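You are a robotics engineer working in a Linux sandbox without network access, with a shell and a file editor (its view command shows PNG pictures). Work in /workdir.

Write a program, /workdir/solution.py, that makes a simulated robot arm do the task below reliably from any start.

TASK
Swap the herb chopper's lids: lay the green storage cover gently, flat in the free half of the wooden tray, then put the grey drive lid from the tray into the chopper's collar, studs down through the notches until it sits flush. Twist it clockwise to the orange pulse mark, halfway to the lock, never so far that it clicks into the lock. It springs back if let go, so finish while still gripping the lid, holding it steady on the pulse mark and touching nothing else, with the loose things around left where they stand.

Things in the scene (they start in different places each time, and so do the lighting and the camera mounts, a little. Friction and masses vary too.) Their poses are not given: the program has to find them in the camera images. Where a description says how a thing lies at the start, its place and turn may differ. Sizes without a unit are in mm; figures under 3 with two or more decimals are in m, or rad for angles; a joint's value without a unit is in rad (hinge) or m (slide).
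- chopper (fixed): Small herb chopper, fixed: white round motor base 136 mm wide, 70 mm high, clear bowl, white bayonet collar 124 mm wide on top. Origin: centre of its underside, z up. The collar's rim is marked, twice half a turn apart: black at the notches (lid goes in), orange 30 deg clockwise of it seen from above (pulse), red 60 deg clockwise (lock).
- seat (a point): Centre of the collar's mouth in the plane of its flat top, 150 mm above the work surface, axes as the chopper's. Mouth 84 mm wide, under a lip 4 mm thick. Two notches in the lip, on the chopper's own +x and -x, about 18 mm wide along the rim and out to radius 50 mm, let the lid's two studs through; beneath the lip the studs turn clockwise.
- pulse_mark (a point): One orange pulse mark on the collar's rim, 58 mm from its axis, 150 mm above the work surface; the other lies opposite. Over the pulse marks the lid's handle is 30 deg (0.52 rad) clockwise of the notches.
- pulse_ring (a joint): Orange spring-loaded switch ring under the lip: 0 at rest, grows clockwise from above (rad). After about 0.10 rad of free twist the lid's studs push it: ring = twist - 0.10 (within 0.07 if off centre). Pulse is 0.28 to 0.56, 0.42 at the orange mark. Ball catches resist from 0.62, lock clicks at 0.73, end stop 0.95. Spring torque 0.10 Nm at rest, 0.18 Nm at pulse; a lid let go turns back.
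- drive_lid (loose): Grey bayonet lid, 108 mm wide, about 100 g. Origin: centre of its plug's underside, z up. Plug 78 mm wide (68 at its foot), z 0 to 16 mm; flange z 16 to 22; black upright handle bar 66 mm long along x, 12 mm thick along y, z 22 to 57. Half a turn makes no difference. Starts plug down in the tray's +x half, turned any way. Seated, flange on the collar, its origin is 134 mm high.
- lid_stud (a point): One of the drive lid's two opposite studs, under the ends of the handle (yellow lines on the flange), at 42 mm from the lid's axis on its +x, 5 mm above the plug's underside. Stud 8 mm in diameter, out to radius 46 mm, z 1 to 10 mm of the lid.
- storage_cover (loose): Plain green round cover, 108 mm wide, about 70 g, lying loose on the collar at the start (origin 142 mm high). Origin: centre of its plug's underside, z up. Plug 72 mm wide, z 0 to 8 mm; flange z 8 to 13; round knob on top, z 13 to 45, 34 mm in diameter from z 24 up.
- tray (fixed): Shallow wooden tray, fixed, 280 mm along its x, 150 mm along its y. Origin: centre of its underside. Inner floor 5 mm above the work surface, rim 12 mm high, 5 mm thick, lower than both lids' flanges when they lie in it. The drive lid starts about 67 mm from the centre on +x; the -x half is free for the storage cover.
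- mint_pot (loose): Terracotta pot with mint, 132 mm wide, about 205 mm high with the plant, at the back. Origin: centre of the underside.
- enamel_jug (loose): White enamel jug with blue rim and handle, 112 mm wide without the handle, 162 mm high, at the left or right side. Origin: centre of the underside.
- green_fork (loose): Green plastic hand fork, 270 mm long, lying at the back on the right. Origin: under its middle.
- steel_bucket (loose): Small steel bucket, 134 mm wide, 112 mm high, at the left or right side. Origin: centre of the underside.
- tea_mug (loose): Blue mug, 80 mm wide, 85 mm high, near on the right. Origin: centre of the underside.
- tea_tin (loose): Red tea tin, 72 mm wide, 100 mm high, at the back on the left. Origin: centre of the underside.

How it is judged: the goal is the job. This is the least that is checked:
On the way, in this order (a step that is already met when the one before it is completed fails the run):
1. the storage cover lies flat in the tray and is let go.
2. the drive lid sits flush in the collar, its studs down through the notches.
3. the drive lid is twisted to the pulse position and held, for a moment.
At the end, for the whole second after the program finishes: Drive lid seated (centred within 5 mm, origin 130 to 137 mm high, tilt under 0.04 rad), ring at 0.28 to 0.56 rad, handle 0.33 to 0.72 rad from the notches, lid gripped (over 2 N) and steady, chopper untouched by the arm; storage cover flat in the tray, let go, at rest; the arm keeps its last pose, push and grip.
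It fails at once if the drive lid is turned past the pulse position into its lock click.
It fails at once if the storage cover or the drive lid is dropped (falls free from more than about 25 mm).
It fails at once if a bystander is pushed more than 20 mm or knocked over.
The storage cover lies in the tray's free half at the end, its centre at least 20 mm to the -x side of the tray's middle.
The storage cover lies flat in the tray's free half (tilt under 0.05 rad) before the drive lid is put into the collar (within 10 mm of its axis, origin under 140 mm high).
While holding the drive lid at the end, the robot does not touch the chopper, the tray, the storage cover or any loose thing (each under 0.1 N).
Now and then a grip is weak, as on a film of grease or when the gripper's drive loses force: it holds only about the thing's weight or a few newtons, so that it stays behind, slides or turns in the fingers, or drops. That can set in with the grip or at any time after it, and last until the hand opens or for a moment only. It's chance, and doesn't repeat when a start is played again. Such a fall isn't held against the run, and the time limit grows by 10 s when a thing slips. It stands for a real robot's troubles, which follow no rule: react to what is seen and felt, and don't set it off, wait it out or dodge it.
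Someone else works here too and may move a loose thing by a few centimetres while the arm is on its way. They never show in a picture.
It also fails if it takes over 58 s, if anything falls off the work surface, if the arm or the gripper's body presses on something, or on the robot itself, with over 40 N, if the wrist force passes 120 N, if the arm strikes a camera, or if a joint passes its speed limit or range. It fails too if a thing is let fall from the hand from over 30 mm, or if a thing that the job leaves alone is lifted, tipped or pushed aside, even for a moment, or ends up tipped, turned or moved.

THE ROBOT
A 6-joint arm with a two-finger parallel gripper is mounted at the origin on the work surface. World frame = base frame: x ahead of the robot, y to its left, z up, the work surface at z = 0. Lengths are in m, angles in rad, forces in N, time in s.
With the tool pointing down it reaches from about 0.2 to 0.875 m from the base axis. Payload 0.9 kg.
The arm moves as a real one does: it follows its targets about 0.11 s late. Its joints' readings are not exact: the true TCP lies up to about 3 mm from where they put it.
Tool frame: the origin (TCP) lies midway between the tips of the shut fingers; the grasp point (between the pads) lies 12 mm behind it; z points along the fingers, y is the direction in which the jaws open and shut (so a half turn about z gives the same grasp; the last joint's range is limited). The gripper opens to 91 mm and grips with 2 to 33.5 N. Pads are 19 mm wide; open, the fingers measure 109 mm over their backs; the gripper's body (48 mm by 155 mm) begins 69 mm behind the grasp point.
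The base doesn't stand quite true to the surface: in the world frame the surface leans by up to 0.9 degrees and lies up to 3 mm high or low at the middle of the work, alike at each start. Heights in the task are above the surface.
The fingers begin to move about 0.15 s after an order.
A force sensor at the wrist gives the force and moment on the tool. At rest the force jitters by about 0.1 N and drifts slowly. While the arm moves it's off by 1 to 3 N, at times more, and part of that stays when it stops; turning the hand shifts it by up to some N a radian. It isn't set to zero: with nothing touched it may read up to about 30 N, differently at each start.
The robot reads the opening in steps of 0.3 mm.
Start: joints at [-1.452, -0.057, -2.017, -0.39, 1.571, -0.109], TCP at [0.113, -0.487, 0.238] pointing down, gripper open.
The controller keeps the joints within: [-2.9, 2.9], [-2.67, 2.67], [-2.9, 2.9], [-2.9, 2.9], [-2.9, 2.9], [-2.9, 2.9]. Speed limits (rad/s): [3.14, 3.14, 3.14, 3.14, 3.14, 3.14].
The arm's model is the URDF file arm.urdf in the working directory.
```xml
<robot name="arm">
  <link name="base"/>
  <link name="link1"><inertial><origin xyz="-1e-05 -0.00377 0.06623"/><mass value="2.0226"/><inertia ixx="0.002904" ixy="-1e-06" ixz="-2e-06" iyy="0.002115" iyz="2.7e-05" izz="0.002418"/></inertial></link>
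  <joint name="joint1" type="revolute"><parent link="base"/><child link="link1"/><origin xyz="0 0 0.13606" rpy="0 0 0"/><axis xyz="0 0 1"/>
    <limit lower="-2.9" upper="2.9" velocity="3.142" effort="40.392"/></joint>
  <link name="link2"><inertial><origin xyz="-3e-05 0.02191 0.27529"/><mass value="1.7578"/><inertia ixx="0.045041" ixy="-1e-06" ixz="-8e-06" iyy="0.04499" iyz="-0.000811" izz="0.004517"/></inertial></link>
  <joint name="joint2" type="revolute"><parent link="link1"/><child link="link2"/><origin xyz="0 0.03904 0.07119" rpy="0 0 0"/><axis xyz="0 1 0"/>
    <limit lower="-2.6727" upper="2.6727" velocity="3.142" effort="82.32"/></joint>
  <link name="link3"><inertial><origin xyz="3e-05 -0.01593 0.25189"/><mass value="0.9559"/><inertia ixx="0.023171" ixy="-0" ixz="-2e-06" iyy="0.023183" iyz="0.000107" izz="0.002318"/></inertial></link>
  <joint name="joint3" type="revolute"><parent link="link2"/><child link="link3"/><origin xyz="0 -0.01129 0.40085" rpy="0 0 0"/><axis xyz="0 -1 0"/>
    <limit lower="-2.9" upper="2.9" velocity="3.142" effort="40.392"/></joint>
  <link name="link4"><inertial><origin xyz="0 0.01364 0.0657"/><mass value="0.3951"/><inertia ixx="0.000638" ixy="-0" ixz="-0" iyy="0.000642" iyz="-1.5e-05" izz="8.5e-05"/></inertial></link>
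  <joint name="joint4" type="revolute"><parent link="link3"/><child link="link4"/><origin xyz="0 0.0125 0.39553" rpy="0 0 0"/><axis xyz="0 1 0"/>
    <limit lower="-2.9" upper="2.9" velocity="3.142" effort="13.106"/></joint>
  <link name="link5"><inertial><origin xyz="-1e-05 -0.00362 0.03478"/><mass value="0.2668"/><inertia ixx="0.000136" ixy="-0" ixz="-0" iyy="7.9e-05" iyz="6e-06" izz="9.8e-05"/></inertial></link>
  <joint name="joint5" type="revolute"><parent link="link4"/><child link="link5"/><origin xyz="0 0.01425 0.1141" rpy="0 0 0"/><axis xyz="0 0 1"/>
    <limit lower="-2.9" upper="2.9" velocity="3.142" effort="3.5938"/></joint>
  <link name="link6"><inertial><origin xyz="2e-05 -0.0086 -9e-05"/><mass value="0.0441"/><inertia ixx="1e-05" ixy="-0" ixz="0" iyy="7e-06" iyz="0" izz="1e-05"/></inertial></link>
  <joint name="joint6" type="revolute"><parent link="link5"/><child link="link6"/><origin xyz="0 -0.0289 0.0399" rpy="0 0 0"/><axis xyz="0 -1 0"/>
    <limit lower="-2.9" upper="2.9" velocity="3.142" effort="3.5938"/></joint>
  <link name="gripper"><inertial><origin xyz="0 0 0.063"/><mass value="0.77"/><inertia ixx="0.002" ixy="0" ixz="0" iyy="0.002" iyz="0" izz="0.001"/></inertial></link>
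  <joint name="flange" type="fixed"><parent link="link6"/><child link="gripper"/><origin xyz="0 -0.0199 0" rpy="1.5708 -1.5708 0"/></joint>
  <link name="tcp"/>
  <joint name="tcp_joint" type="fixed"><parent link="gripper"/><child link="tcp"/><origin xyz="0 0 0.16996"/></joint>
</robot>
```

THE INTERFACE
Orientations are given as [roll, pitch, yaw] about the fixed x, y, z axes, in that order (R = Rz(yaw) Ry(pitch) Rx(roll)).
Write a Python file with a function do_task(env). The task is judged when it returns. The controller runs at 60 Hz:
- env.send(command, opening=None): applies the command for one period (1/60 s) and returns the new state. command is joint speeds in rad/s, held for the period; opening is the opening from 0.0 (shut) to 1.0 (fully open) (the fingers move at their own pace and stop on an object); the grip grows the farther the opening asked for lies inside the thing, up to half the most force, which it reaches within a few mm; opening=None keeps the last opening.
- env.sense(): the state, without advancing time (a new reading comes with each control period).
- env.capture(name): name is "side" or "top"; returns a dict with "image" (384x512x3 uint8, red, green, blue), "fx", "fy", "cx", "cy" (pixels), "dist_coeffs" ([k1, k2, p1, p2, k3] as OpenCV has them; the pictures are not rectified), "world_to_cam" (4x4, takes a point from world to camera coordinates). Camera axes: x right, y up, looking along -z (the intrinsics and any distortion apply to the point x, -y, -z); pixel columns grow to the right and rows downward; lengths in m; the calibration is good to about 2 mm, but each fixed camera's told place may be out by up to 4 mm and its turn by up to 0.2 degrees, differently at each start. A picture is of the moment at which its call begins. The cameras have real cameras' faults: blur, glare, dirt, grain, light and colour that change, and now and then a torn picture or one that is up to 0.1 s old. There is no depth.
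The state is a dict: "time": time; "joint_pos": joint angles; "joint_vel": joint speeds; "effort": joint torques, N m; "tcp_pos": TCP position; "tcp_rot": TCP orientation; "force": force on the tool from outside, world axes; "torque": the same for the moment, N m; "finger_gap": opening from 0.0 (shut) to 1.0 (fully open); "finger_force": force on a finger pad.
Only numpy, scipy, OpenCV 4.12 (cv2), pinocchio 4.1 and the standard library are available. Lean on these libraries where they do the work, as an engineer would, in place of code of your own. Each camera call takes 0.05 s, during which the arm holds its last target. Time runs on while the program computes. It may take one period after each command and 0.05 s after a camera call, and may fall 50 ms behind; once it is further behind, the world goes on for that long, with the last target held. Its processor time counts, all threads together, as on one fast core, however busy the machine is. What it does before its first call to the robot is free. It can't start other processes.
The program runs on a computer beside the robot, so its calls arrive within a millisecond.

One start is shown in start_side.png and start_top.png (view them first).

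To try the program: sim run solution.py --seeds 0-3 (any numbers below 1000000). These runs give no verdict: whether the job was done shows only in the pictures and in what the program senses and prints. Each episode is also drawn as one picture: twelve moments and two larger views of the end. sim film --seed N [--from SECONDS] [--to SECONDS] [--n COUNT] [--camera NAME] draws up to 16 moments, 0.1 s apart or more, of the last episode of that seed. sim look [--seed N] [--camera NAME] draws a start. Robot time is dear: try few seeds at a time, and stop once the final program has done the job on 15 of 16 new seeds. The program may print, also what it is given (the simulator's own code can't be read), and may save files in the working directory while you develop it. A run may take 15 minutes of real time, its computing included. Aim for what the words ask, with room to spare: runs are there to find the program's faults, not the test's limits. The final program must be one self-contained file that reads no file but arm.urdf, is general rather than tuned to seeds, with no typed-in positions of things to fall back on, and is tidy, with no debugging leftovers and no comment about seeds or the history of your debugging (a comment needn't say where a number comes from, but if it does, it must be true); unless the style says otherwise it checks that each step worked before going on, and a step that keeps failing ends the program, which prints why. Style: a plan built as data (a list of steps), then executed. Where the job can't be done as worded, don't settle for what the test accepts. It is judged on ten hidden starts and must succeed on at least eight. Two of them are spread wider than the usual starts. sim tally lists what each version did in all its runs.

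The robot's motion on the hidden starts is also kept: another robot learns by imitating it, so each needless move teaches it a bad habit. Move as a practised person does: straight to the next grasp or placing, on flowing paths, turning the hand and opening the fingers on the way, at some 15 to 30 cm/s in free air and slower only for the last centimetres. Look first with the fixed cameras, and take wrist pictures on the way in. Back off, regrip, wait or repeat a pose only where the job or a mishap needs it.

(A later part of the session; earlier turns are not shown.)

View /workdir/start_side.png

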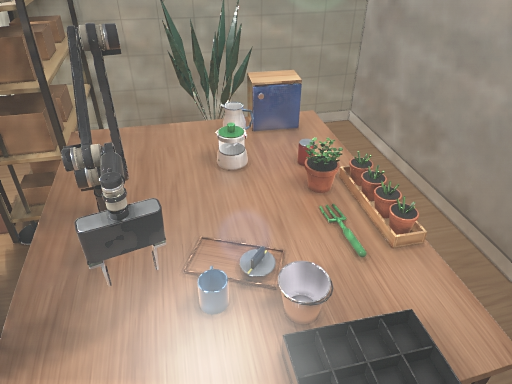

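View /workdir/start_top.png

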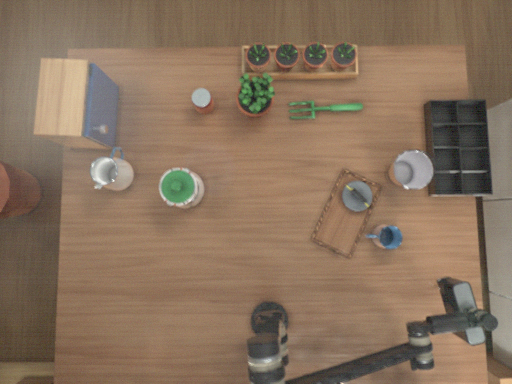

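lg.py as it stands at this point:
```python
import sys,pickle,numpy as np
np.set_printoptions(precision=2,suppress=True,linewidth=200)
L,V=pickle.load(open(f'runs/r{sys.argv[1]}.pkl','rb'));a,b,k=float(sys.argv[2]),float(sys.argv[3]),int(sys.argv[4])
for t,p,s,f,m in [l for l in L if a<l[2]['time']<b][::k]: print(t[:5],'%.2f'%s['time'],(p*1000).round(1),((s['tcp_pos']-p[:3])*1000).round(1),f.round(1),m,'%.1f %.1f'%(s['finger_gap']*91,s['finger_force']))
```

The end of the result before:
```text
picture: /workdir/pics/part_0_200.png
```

View /workdir/pics/part_0_200.png

```bash
cd /workdir; python3 lg.py 8 4.1 5 3; python3 lg.py 8 7.2 7.8 4; python3 lg.py 203 3.5 4.4 4; python3 lg.py 9 5.4 5.8 1; sed -n '/^class Job/,$p' solution.py
```

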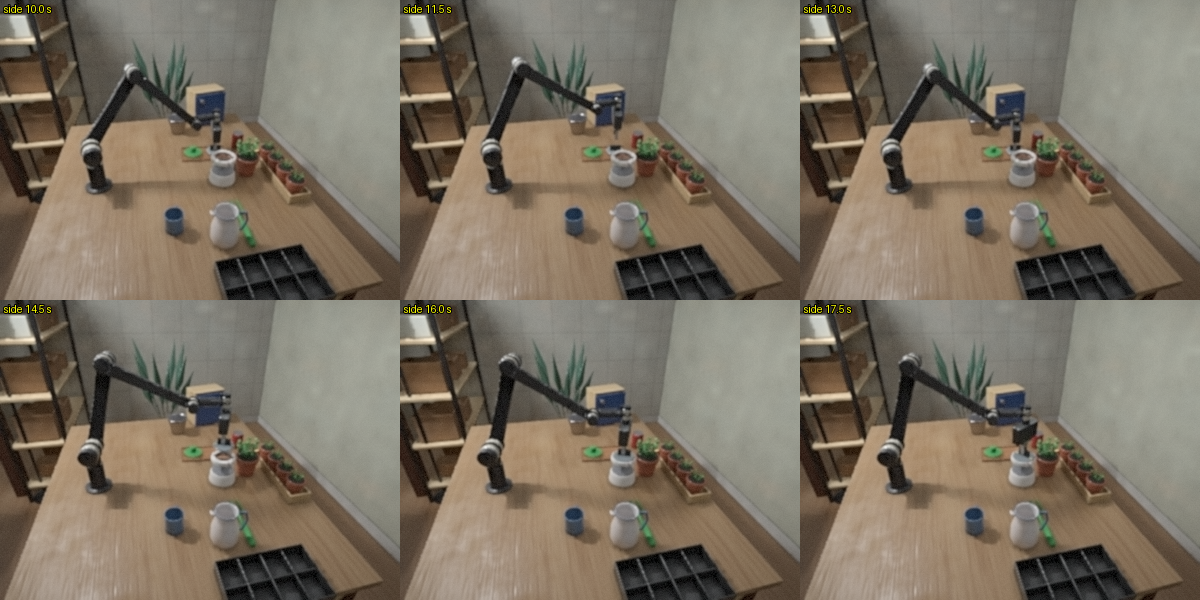

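```text
pick 4.12 [ 514.8 -115.4  163.   401.4] [-0.2 -0.1  0. ] [-0.  -0.3  0.2] [-0.02  0.01 -0.  ] 53.8 0.0
pick 4.17 [ 514.8 -115.4  163.   401.4] [-0.2 -0.2  0. ] [-0.1 -0.3  0.1] [-0.03  0.01  0.  ] 46.5 0.0
pick 4.22 [ 514.8 -115.4  163.   401.4] [-0.2 -0.2 -0. ] [-0.2 -0.1  0. ] [-0.01  0.   -0.  ] 39.3 0.0
pick 4.27 [ 514.8 -115.4  163.   401.4] [-0.1  0.3 -0.1] [-0.1 -0.1  0.1] [-0.01  0.01  0.  ] 33.3 16.8
pick 4.32 [ 514.8 -115.4  163.   401.4] [-0.1  0.3 -0.1] [ 0.2 -0.2  0.1] [-0.02 -0.02  0.  ] 33.3 16.7
lay_c 4.52 [ 514.8 -115.4  164.   401.4] [-0.3 -0.1 -1.1] [ 0.  -0.1  0. ] [-0.   -0.01 -0.01] 33.3 12.2
lay_c 4.57 [ 514.8 -115.4  166.2  401.4] [-0.4 -0.6 -3.3] [0.1 0.1 0.1] [-0.01 -0.03 -0.  ] 33.3 11.9
lay_c 4.62 [ 514.8 -115.4  171.   401.4] [-1.  -0.5 -8.1] [ 0.4 -0.  -0.2] [-0.06 -0.05  0.  ] 33.3 11.8
lay_c 4.67 [ 514.8 -115.4  178.   401.3] [ -2.2  -0.4 -14.1] [-0.1  0.4 -1.6] [-0.    0.03 -0.  ] 33.3 11.8
lay_c 4.72 [ 514.8 -114.5  184.9  395.4] [ -2.6  -1.3 -16.9] [-0.5 -0.1 -2.2] [ 0.01  0.02 -0.  ] 33.3 11.8
lay_c 4.77 [ 514.7 -112.3  190.5  380.6] [ -2.2  -4.  -16. ] [-0.2 -0.8 -1.2] [-0.12  0.04  0.  ] 33.3 11.8
lay_c 4.82 [ 514.5 -108.7  195.2  356. ] [ -1.6  -7.  -13.9] [ 0.3 -0.1 -0.7] [-0.03  0.   -0.01] 33.3 11.8
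lay_c 4.87 [ 514.3 -103.2  199.   319.2] [ -1.2 -10.5 -11.9] [ 0.3 -0.4  0.3] [-0.03 -0.    0.01] 33.3 11.8
lay_c 4.92 [514.  -96.1 201.6 270.7] [ -1.  -14.2  -9.6] [-0.2 -0.2 -0.4] [-0.03  0.    0.  ] 33.3 11.8
lay_c 4.97 [513.6 -87.5 202.8 212.5] [ -0.7 -17.6  -7. ] [-0.7 -1.1 -0.1] [-0.03  0.    0.01] 33.3 11.8
lay_c 7.22 [  505.4   103.9    29.9 -1082.1] [-0.2  0.1  2. ] [-0.6 -0.1  0.1] [ 0.    0.   -0.02] 33.3 11.8
lay_c 7.28 [  505.4   103.9    28.4 -1082.1] [-0.2  0.4  2.1] [ 0.  -0.1 -0.3] [-0.    0.01  0.01] 33.3 11.8
lay_c 7.35 [  505.4   103.9    26.9 -1082.1] [-0.3  0.3  2.1] [-0.2 -0.1 -0. ] [ 0.    0.01 -0.01] 33.3 11.8
lay_c 7.42 [  505.4   103.9    25.5 -1082.1] [-0.3  0.1  2.1] [-0.4 -0.1  0.1] [-0.   -0.01  0.01] 33.3 11.8
lay_c 7.48 [  505.4   103.9    24.1 -1082.1] [-0.3 -0.1  2. ] [-0.2  0.2  0.5] [ 0. -0. -0.] 33.3 11.8
lay_c 7.55 [  505.4   103.9    23.4 -1082.1] [ 0.1 -0.4  1.6] [-0.3 -0.2  2.3] [-0.    0.02  0.  ] 33.3 11.8
lay_c 7.62 [  505.4   103.9    23.3 -1082.1] [ 0.2 -0.5  0.9] [-0.6 -0.2  2. ] [0.   0.06 0.  ] 33.3 11.8
lay_c 7.68 [  505.4   103.9    23.2 -1082.1] [ 0.2 -0.6  0.6] [-0.5 -0.1  2. ] [-0.    0.04  0.01] 33.3 11.8
pick 3.52 [ 476.8 -230.4  163.  -384. ] [-0.   0.3  0. ] [ 0.1 -0.1  0.1] [-0.    0.02  0.  ] 60.7 0.0
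pick 3.58 [ 476.8 -230.4  163.  -384. ] [-0.1  0.2  0. ] [0.1 0.  0.1] [-0.01  0.01 -0.01] 51.4 0.0
pick 3.65 [ 476.8 -230.4  163.  -384. ] [-0.6 -0.7  0. ] [0.2 0.5 0.2] [-0.01  0.02 -0.  ] 41.6 0.0
pick 3.72 [ 476.8 -230.4  163.  -384. ] [-1.1 -1.6 -0. ] [0.2 0.8 0.7] [ 0.    0.03 -0.  ] 33.3 16.8
pick 3.78 [ 476.8 -230.4  163.  -384. ] [-1.1 -1.8  0. ] [0.3 0.3 0.4] [-0.01  0.01  0.01] 33.3 16.7
lay_c 4.00 [ 476.8 -230.4  165.  -384. ] [-1.1 -1.6 -2. ] [-0.5 -0.2  0.1] [ 0.02  0.   -0.  ] 33.3 16.7
lay_c 4.07 [ 476.8 -230.4  171.  -384. ] [-1.6 -1.3 -8. ] [ 0.2 -0.1 -0.2] [-0.07 -0.04 -0.01] 33.3 16.7
lay_c 4.13 [ 476.8 -230.1  180.5 -383.7] [ -2.9  -0.6 -15.7] [-0.6  0.4 -2.2] [ 0.01  0.01 -0.  ] 33.3 16.8
lay_c 4.20 [ 476.1 -227.   188.5 -380.3] [ -2.3  -3.8 -16.5] [-0.7 -0.4 -1.1] [ 0.   -0.01 -0.  ] 33.3 16.7
lay_c 4.27 [ 474.7 -220.   194.9 -372.7] [ -0.7  -9.6 -13.9] [-0.6 -1.1 -0.6] [-0.06 -0.01 -0.  ] 33.3 16.7
lay_c 4.33 [ 472.2 -208.2  199.8 -359.9] [  0.9 -16.6 -11.1] [-0.5 -0.6 -1.3] [-0.06  0.    0.  ] 33.3 16.7
pick 5.42 [599.9 287.6 163.  366.5] [ 0.1 -0.7  0. ] [ 0.1 -0.3  0.1] [-0.01  0.01 -0.01] 36.7 0.0
pick 5.43 [599.9 287.6 163.  366.5] [ 0.1 -0.7  0. ] [-0.  -0.2 -0.1] [-0.09 -0.02  0.  ] 34.4 0.6
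pick 5.45 [599.9 287.6 163.  366.5] [ 0.1 -0.6  0. ] [ 0.1  0.  -0. ] [-0.01 -0.    0.  ] 33.3 16.8
pick 5.47 [599.9 287.6 163.  366.5] [ 0.1 -0.6  0. ] [ 0.1 -0.5 -0.1] [-0.04 -0.03  0.  ] 33.3 16.8
pick 5.48 [599.9 287.6 163.  366.5] [ 0.1 -0.6  0. ] [-0.1 -0.4  0. ] [-0.04 -0.   -0.  ] 33.3 16.8
pick 5.50 [599.9 287.6 163.  366.5] [ 0.1 -0.6  0. ] [ 0.  -0.6  0.1] [-0.06 -0.01  0.01] 33.3 16.8
pick 5.52 [599.9 287.6 163.  366.5] [ 0.1 -0.6  0. ] [ 0.1 -0.6  0.2] [-0.07 -0.02  0.01] 33.3 16.8
lay_c 5.68 [599.9 287.6 163.5 366.5] [-0.  -0.4 -0.5] [ 0.2 -0.3  0.2] [-0.02 -0.   -0.  ] 33.6 9.3
lay_c 5.70 [599.9 287.6 164.  366.5] [-0.  -0.4 -1. ] [ 0.1 -0.1  0.1] [-0.03  0.01 -0.01] 33.6 8.9
lay_c 5.72 [599.9 287.6 164.5 366.5] [-0.  -0.4 -1.5] [ 0.2 -0.2  0. ] [-0.01  0.01 -0.01] 33.6 8.7
lay_c 5.73 [599.9 287.6 165.  366.5] [-0.  -0.4 -2. ] [ 0.  -0.4  0.2] [-0.02 -0.01 -0.01] 33.6 8.7
lay_c 5.75 [599.9 287.6 166.2 366.5] [-0.  -0.3 -3.2] [ 0.1 -0.2  0.3] [-0.03  0.01 -0.01] 33.6 8.6
lay_c 5.77 [599.9 287.6 167.5 366.5] [-0.1 -0.3 -4.5] [ 0.4 -0.   0.6] [ 0.   -0.02 -0.02] 33.6 8.6
lay_c 5.78 [599.9 287.6 169.1 366.5] [-0.2 -0.4 -6.2] [ 0.6 -0.1  0.8] [ 0.02 -0.04 -0.01] 33.6 8.6
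class Job:
    """What is known of the scene, and the actions that the plan is made of."""

    def __init__(self, env):
        self.env = env
        self.arm = Arm(env)
        self.cover = Lid("storage cover", GREEN, 0.013, 0.045, 0.034, 0.142)
        self.lid = Lid("drive lid", GREY, 0.022, 0.057, 0.012, 0.134)
        self.collar = self.notches = self.tray = self.tray_turn = None
        self.collar_offset, self.tray_offset = np.zeros(2), np.zeros(2)  # hand minus camera
        self.held = None

    # ---- looking

    def look(self, pictures=1, camera="top"):
        return View([self.env.capture(camera) for _ in range(pictures)], self.arm.outline())

    def survey(self):
        """Find everything before the arm moves."""
        top, side = self.look(6), self.look(3, "side")
        self.find(self.cover, top, self.cover.in_collar)
        self.find(self.lid, top, TRAY_FLOOR)
        tray, self.tray_turn, score = find_tray((top, side), self.lid.xy)
        if score < 0.15:
            raise Mishap("the tray is not to be seen")
        self.tray, self.collar = tray, self.cover.xy
        self.notches = nearest_half_turn(find_notches(top, self.collar, False), bearing(self.collar))

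    def find(self, thing, view, z=None):
        """Search the whole picture for a lid; without `z` it may lie on anything."""
        candidates = []
        for height in (TRAY_FLOOR, thing.in_collar) if z is None else (z,):
            for score, xy in find_discs(view, height + thing.flange, thing.tint):
                if z is None and self.at_collar(xy) != (height == thing.in_collar):
                    continue
                if thing is self.lid:
                    score += 4 * min(find_handle(view, xy, height + thing.flange)[1] - 0.05, 0)
                candidates.append((score, xy, height))
        score, xy, height = max(candidates, key=lambda found: found[0])
        if score < 0.6:
            raise Mishap(f"the {thing.name} is not to be seen the right way up")
        thing.z = height if z is not None or self.at_collar(xy) or self.in_tray(xy) else 0.0
        self.measure(thing, view, xy)

    def measure(self, thing, view, guess):
        z = thing.z + thing.flange
        thing.xy = fit_circle(view, guess, z, FLANGE_RADIUS, thing.tint)
        contrast = rim_contrast(view, thing.xy, z, thing.tint)
        if len(contrast) > 30:
            thing.contrast = np.median(contrast)
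            if thing is self.lid:
                thing.turn = find_handle(view, thing.xy, z)[0]

    def follow(self, thing, view):
        """Keep track of a thing that someone may have moved. True if it has moved."""
        if thing.evidence(view) > ABSENT:
            return False
        places = grid(thing.xy, (0.056, 0.056), 0.007).reshape(-1, 2)
        xy = max(places, key=lambda place: thing.evidence(view, place))
        if thing.evidence(view, xy) < 2 * PRESENT:
            raise Mishap(f"the {thing.name} is no longer where it was")
        self.measure(thing, view, xy)
        print(f"The {thing.name} has moved; following it.")
        return True

    # ---- places

    def at_collar(self, xy):
        return length(xy - self.collar) < COLLAR_RADIUS

    def on_tray(self, xy):
        """A place in the tray's own axes."""
        return (xy - self.tray) @ rot2(self.tray_turn)

    def in_tray(self, xy, margin=0.0):
        return np.all(np.abs(self.on_tray(xy)) < TRAY_HALF - margin)

    def cover_laid(self):
        xy = self.cover.xy
        return self.in_tray(xy, 0.039) and self.on_tray(xy)[0] < -0.030

    def cover_spot(self):
        """The place nearest the middle of the tray's -x half that is clear of the drive lid."""
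        spots = grid(-HALF_MIDDLE, (0.018, 0.018), 0.002).reshape(-1, 2)
        room = length(spots - self.on_tray(self.lid.xy)) - LID_SPACING
        if room.max() < 0:
            return None
        cost = length(spots + HALF_MIDDLE) - 2 * np.minimum(room, 0.004) + (room < 0)
        return self.tray + rot2(self.tray_turn) @ spots[cost.argmin()]

    def lid_yaw(self):
        """Of the ways to grip the handle, the one with the least turning within the wrist's range."""
        def cost(yaw):
            strain = max(abs(yaw - bearing(self.lid.xy)) - 2.5, 0)
            return abs(yaw - self.notches) + 0.3 * abs(yaw - self.arm.pose[3]) + 100 * strain

        return min(nearest_half_turn(self.lid.turn, 0) + np.pi * np.arange(-1, 2), key=cost)

    def hand_pose(self, thing, xy, z):
        """The pose in which the hand holds a thing whose origin the camera sees at xy, z."""
        if self.at_collar(xy) and thing in (self.cover, self.held):
            yaw = self.notches
        elif thing is self.cover and length(xy - self.collar) < 0.155:
            yaw = nearest_half_turn(bearing(xy - self.collar), 0)  # narrow side to the chopper
        else:
            yaw = self.lid_yaw()
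        offset = self.collar_offset if self.at_collar(xy) else self.tray_offset
        return np.r_[xy + offset, z + thing.flange + TIP_CLEARANCE, yaw]

    # ---- moving

    def check_hold(self):
        if self.held and self.arm.gap < 0.6 * self.held.width:
            thing, self.held = self.held, None
            raise Mishap(f"the {thing.name} slipped out of the fingers")

    def travel(self, path, end_speed=0.0, watch=None, watch_from=0.0):
        """Follow a path. False if it is left early because the thing watched has moved."""
        arm = self.arm
        arm.tare()
        for pose in timed(path, end_speed=end_speed):
            arm.step(pose)
            self.check_hold()
            if length(arm.force) > 14:
                arm.step(arm.pose - arm.velocity * DT)
                raise Mishap("the hand ran into something")
            if watch and length((pose - path[-1])[:3]) < watch_from:
                if self.follow(watch, self.look()):
                    arm.brake()
                    return False
                watch = None
        arm.tare()
        return True

    def lower(self, expected, push, settle):
        """Sink, yielding sideways, until the held thing rests. Returns the height too much."""
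        arm = self.arm
        heights, touched = [], False
        for _ in range(round(4 / DT)):
            above = arm.pose[2] - expected
            arm.press(push, np.clip(2.0 * above, TOUCH_SPEED, NEAR_SPEED))
            self.check_hold()
            if not touched and arm.force[2] > 0.6 * push:
                touched = True  # take back the target's lead over the lagging arm
                arm.step(with_height(arm.pose, max(arm.pose[2], arm.height - 0.001)))
            heights = heights + [arm.height] if arm.force[2] > 0.6 * push else []
            recent = round(settle / DT)
            if len(heights) > recent and heights[-recent - 1] - heights[-1] < 0.0003:
                return arm.height - expected
            if above < -0.025:
                break
        raise Mishap(f"the {self.held.name} does not come to rest")

    def carry(self, xy, z, watch=None):
        """Bring the held thing over a place, and start sinking towards it."""
        arm = self.arm
        goal = self.hand_pose(self.held, xy, z)
        hang = goal[2] - z
        if length((goal - arm.pose)[:2]) < 0.16 and self.in_tray(arm.pose[:2]):
            top = goal[2] + 0.028
        else:
            top = COLLAR_TOP + hang + 0.032
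        entry = COLLAR_TOP + hang + 0.006 if self.at_collar(xy) else goal[2] + 0.016
        path = arch(arm.pose, with_height(goal, entry), top, 0.014, 0.006)
        return self.travel(path, 0.8 * NEAR_SPEED, watch, 0.035), goal[2]

    def close_hand(self, thing):
        """Grip; if the grip feels weak, open and grip afresh."""
        arm = self.arm
        for _ in range(3):
            arm.set_gap(0.0)
            arm.wait(0.9, until=lambda: arm.grip > FIRM_GRIP and arm.gap < thing.width + 0.001)
            arm.wait(0.07)
            if abs(arm.gap - thing.width) > 0.003:
                raise Mishap(f"the fingers missed the {thing.name}")
            if arm.grip > FIRM_GRIP:
                self.held = thing
                return
            print(f"The grip on the {thing.name} is weak; gripping again.")
            self.open_hand(thing)
        raise Mishap(f"the grip on the {thing.name} stays weak")

    def open_hand(self, thing):
        self.held = None
        self.arm.set_gap(thing.width + 0.030)
        self.arm.wait(0.8, until=lambda: self.arm.gap > thing.width + 0.014)

    # ---- the plan's actions

    def pick(self, thing):
        """Reach over the knob or handle and grip it."""
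        arm = self.arm
        arm.set_gap(thing.width + 0.036)
        seen_plainly = thing is self.cover or not self.at_collar(thing.xy)
        for _ in range(3):
            goal = self.hand_pose(thing, thing.xy, thing.z)
            distance = length((goal - arm.pose)[:2])
            if distance < 0.010 and abs(goal[3] - arm.pose[3]) < 0.3:
                arm.tare()
                break
            nearby = distance < 0.06 or self.in_tray(arm.pose[:2]) and self.in_tray(thing.xy)
            top = thing.z + self.lid.top + 0.022 if nearby else TRAVEL_HEIGHT
            path = arch(arm.pose, with_height(goal, goal[2] + 0.018), top, 0.028, 0.012)
            if self.travel(path, NEAR_SPEED, thing if seen_plainly else None, 0.060):
                break
        else:
            raise Mishap(f"the {thing.name} keeps moving")
        for pose in [*timed(np.array([arm.pose, goal]), length(arm.velocity[:3])), *[goal] * 3]:
            arm.step(pose)
            if arm.force[2] > 5:  # the fingertips met the flange: the thing lies higher
                thing.z = arm.height - thing.flange
                arm.shift(with_height(goal, arm.height + TIP_CLEARANCE))
                break
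        self.close_hand(thing)
        if thing is self.cover:
            self.measure(thing, self.look(3), thing.xy)
            if self.at_collar(thing.xy):
                self.collar_offset = self.tray_offset = arm.pose[:2] - thing.xy
        elif seen_plainly and thing.evidence(self.look()) < ABSENT:
            raise Mishap("the drive lid is gripped off its middle")

    def put(self, xy, z):
        """Set the held thing down and let go of it."""
        thing = self.held
        self.lower(self.carry(xy, z)[1], 3.0, 0.05)
        self.open_hand(thing)
        thing.xy, thing.z = xy, z

    def make_room(self):
        """Move the drive lid to the middle of its own half of the tray."""
        self.put(self.tray + rot2(self.tray_turn) @ HALF_MIDDLE, TRAY_FLOOR)
        if self.lid.evidence(self.look()) < ABSENT:
            raise Mishap("the drive lid is not where it was put")

    def lay_cover(self):
        """Lay the cover in the free half; meanwhile see the bare collar and the drive lid."""
        arm, cover = self.arm, self.cover
        for _ in range(4):
            spot = self.cover_spot()
            if spot is None:
                self.put(self.collar, cover.in_collar)
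                raise Mishap("the drive lid leaves no room for the cover")
            arrived, height = self.carry(spot, TRAY_FLOOR, watch=self.lid)
            if not arrived:
                continue
            too_high = self.lower(height, 3.0, 0.05)
            cover.xy, cover.z = arm.pose[:2] - self.tray_offset, TRAY_FLOOR
            if too_high < 0.005:
                break
            self.measure(cover, self.look(2), cover.xy)
            self.tray_offset = arm.pose[:2] - cover.xy
            if self.in_tray(cover.xy, 0.044) and length(cover.xy - self.lid.xy) > LID_SPACING - 0.005:
                break  # nothing is under it: it only hangs low in the fingers
        else:
            raise Mishap("the cover does not get down to the tray's floor")
        arm.set_gap(cover.width + 0.030)
        arm.step(arm.pose)
        view = self.look(5)
        self.measure(cover, view, cover.xy)
        self.open_hand(cover)
        if cover.evidence(view) < ABSENT or not self.cover_laid():
            raise Mishap("the cover is not in the tray's free half")
        self.tray_offset = arm.pose[:2] - cover.xy
        self.measure_collar(view)
        self.follow(self.lid, view)
        self.measure(self.lid, view, self.lid.xy)

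    def measure_collar(self, view):
        """Average what the bare collar shows with what the covered one showed."""
        mouth = fit_circle(view, self.collar, COLLAR_TOP - 0.003, MOUTH_RADIUS, DARK)
        self.collar = (self.collar + mouth) / 2
        notches = nearest_half_turn(find_notches(view, self.collar, True), self.notches)
        agreed = abs(notches - self.notches) < 0.1
        self.notches = (notches + self.notches) / 2 if agreed else notches

    def seat_lid(self):
        """Lower the studs through the notches until the flange is on the collar."""
        lid = self.lid
        if self.at_collar(lid.xy) and lid.z == lid.in_collar:
            height = self.arm.pose[2]
        else:
            height = self.carry(self.collar, lid.in_collar)[1]
        lid.xy, lid.z, lid.turn = self.collar, lid.in_collar, self.arm.pose[3]
        too_high = self.lower(height, 5.0, 0.15)
        if too_high > 0.010 and self.feel_for_notches():
            too_high = self.lower(height, 5.0, 0.15, tare=False)
        if too_high > 0.005:
            raise Mishap(f"the hand stops {too_high * 1000:.0f} mm high with the drive lid")

    def feel_for_notches(self):
        """Slide the studs over the lip in a widening spiral. True once they drop."""
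        arm = self.arm
        start = arm.height
        angles = 5 * np.pi * np.sqrt(np.linspace(0, 1, 220))
        for slide in np.diff(unit(angles) * (0.009 * angles / angles[-1])[:, None], axis=0):
            arm.press(3.5, slide=slide)
            self.check_hold()
            if arm.height < start - 0.0025:
                return True
            if length(arm.force[:2]) > 10:
                break
        return False

    def turn_lid(self, yaw, guarded=True):
        """Turn the seated lid, pressing it lightly on to the collar."""
        arm = self.arm
        start = arm.pose[3]
        for t in np.linspace(0, 1, round((0.3 + 1.4 * abs(yaw - start)) / DT)):
            arm.press(4.0, yaw=start + (yaw - start) * t * t * (3 - 2 * t))
            if guarded:
                self.check_twist()

    def check_twist(self):
        arm = self.arm
        self.check_hold()
        if arm.grip < FIRM_GRIP or arm.gap > self.lid.width + 0.0015:
            raise Mishap("the drive lid turns in the fingers")
        if arm.torque[2] > 0.8:
            raise Mishap("the drive lid does not turn")

    def twist_lid(self):
        """Twist clockwise to the pulse mark and hold it there against the spring."""
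        arm = self.arm
        self.turn_lid(nearest_half_turn(self.notches, arm.pose[3]) - PULSE_TWIST)
        torques = []
        for _ in range(round(0.5 / DT)):
            arm.step(arm.pose)
            self.check_twist()
            torques.append(arm.torque[2])
        if np.mean(torques[-10:]) < 0.09:
            raise Mishap("the switch ring's spring is not felt")

    def recover(self, thorough):
        """After a mishap: free the hand, and see where the lids are now."""
        arm, thing = self.arm, self.held
        arm.brake()
        in_collar = thing is self.lid and self.at_collar(thing.xy)
        if in_collar:
            self.turn_lid(self.notches, guarded=False)
        elif thing and arm.height > thing.z + thing.top:
            self.put(thing.xy, thing.z)
        self.open_hand(thing or self.cover)
        if not thorough:
            if in_collar:
                return
            view = self.look(2)
            nearer, other = sorted((self.cover, self.lid), key=lambda t: length(t.xy - arm.pose[:2]))
            if nearer.evidence(view) > PRESENT and other.evidence(view) > ABSENT:
                self.measure(nearer, view, nearer.xy)
                return
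        self.stand_back()

    def stand_back(self):
        """Draw the hand out of the top camera's way and search for both lids."""
        arm = self.arm
        xy = unit(bearing(arm.pose)) * max(length(arm.pose[:2]) - 0.17, 0.25)
        self.travel(arch(arm.pose, np.r_[xy, TRAVEL_HEIGHT, arm.pose[3]], TRAVEL_HEIGHT, 0.04, 0))
        view = self.look(4)
        for thing in (self.cover, self.lid):
            self.find(thing, view)


# ---------------------------------------------------------------- the plan

Step = namedtuple("Step", "name action arguments", defaults=((),))
MOST_FAILURES = 4


def make_plan(job):
    """The steps that are left, given where the lids are."""
    plan = []
    if not job.cover_laid():
        if job.cover_spot() is None:
            plan += [Step("grip the drive lid that is in the way", job.pick, (job.lid,)),
                     Step("move it to its own half", job.make_room)]
        plan += [Step("grip the storage cover", job.pick, (job.cover,)),
                 Step("lay the cover in the tray", job.lay_cover)]
    return plan + [Step("grip the drive lid", job.pick, (job.lid,)),
                   Step("seat the drive lid", job.seat_lid),
                   Step("twist to the pulse mark", job.twist_lid)]


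def execute(job, plan):
    """Run the steps in turn, planning anew after a mishap, until done or one keeps failing."""
    failures = Counter()
    while plan:
        step = plan.pop(0)
        try:
            step.action(*step.arguments)
        except Mishap as mishap:
            failures[step.name] += 1
            if failures[step.name] == MOST_FAILURES:
                raise Mishap(f"'{step.name}' keeps failing: {mishap}") from mishap
            print(f"'{step.name}' failed: {mishap}.")
            job.recover(thorough=failures[step.name] > 1)
            plan = make_plan(job)


def do_task(env):
    cv2.setNumThreads(1)
    job = Job(env)
    try:
        job.survey()
        execute(job, make_plan(job))
    except Mishap as mishap:
        print(f"Stopped: {mishap}.")
    else:
        print("Done: holding the drive lid on the pulse mark.")
```

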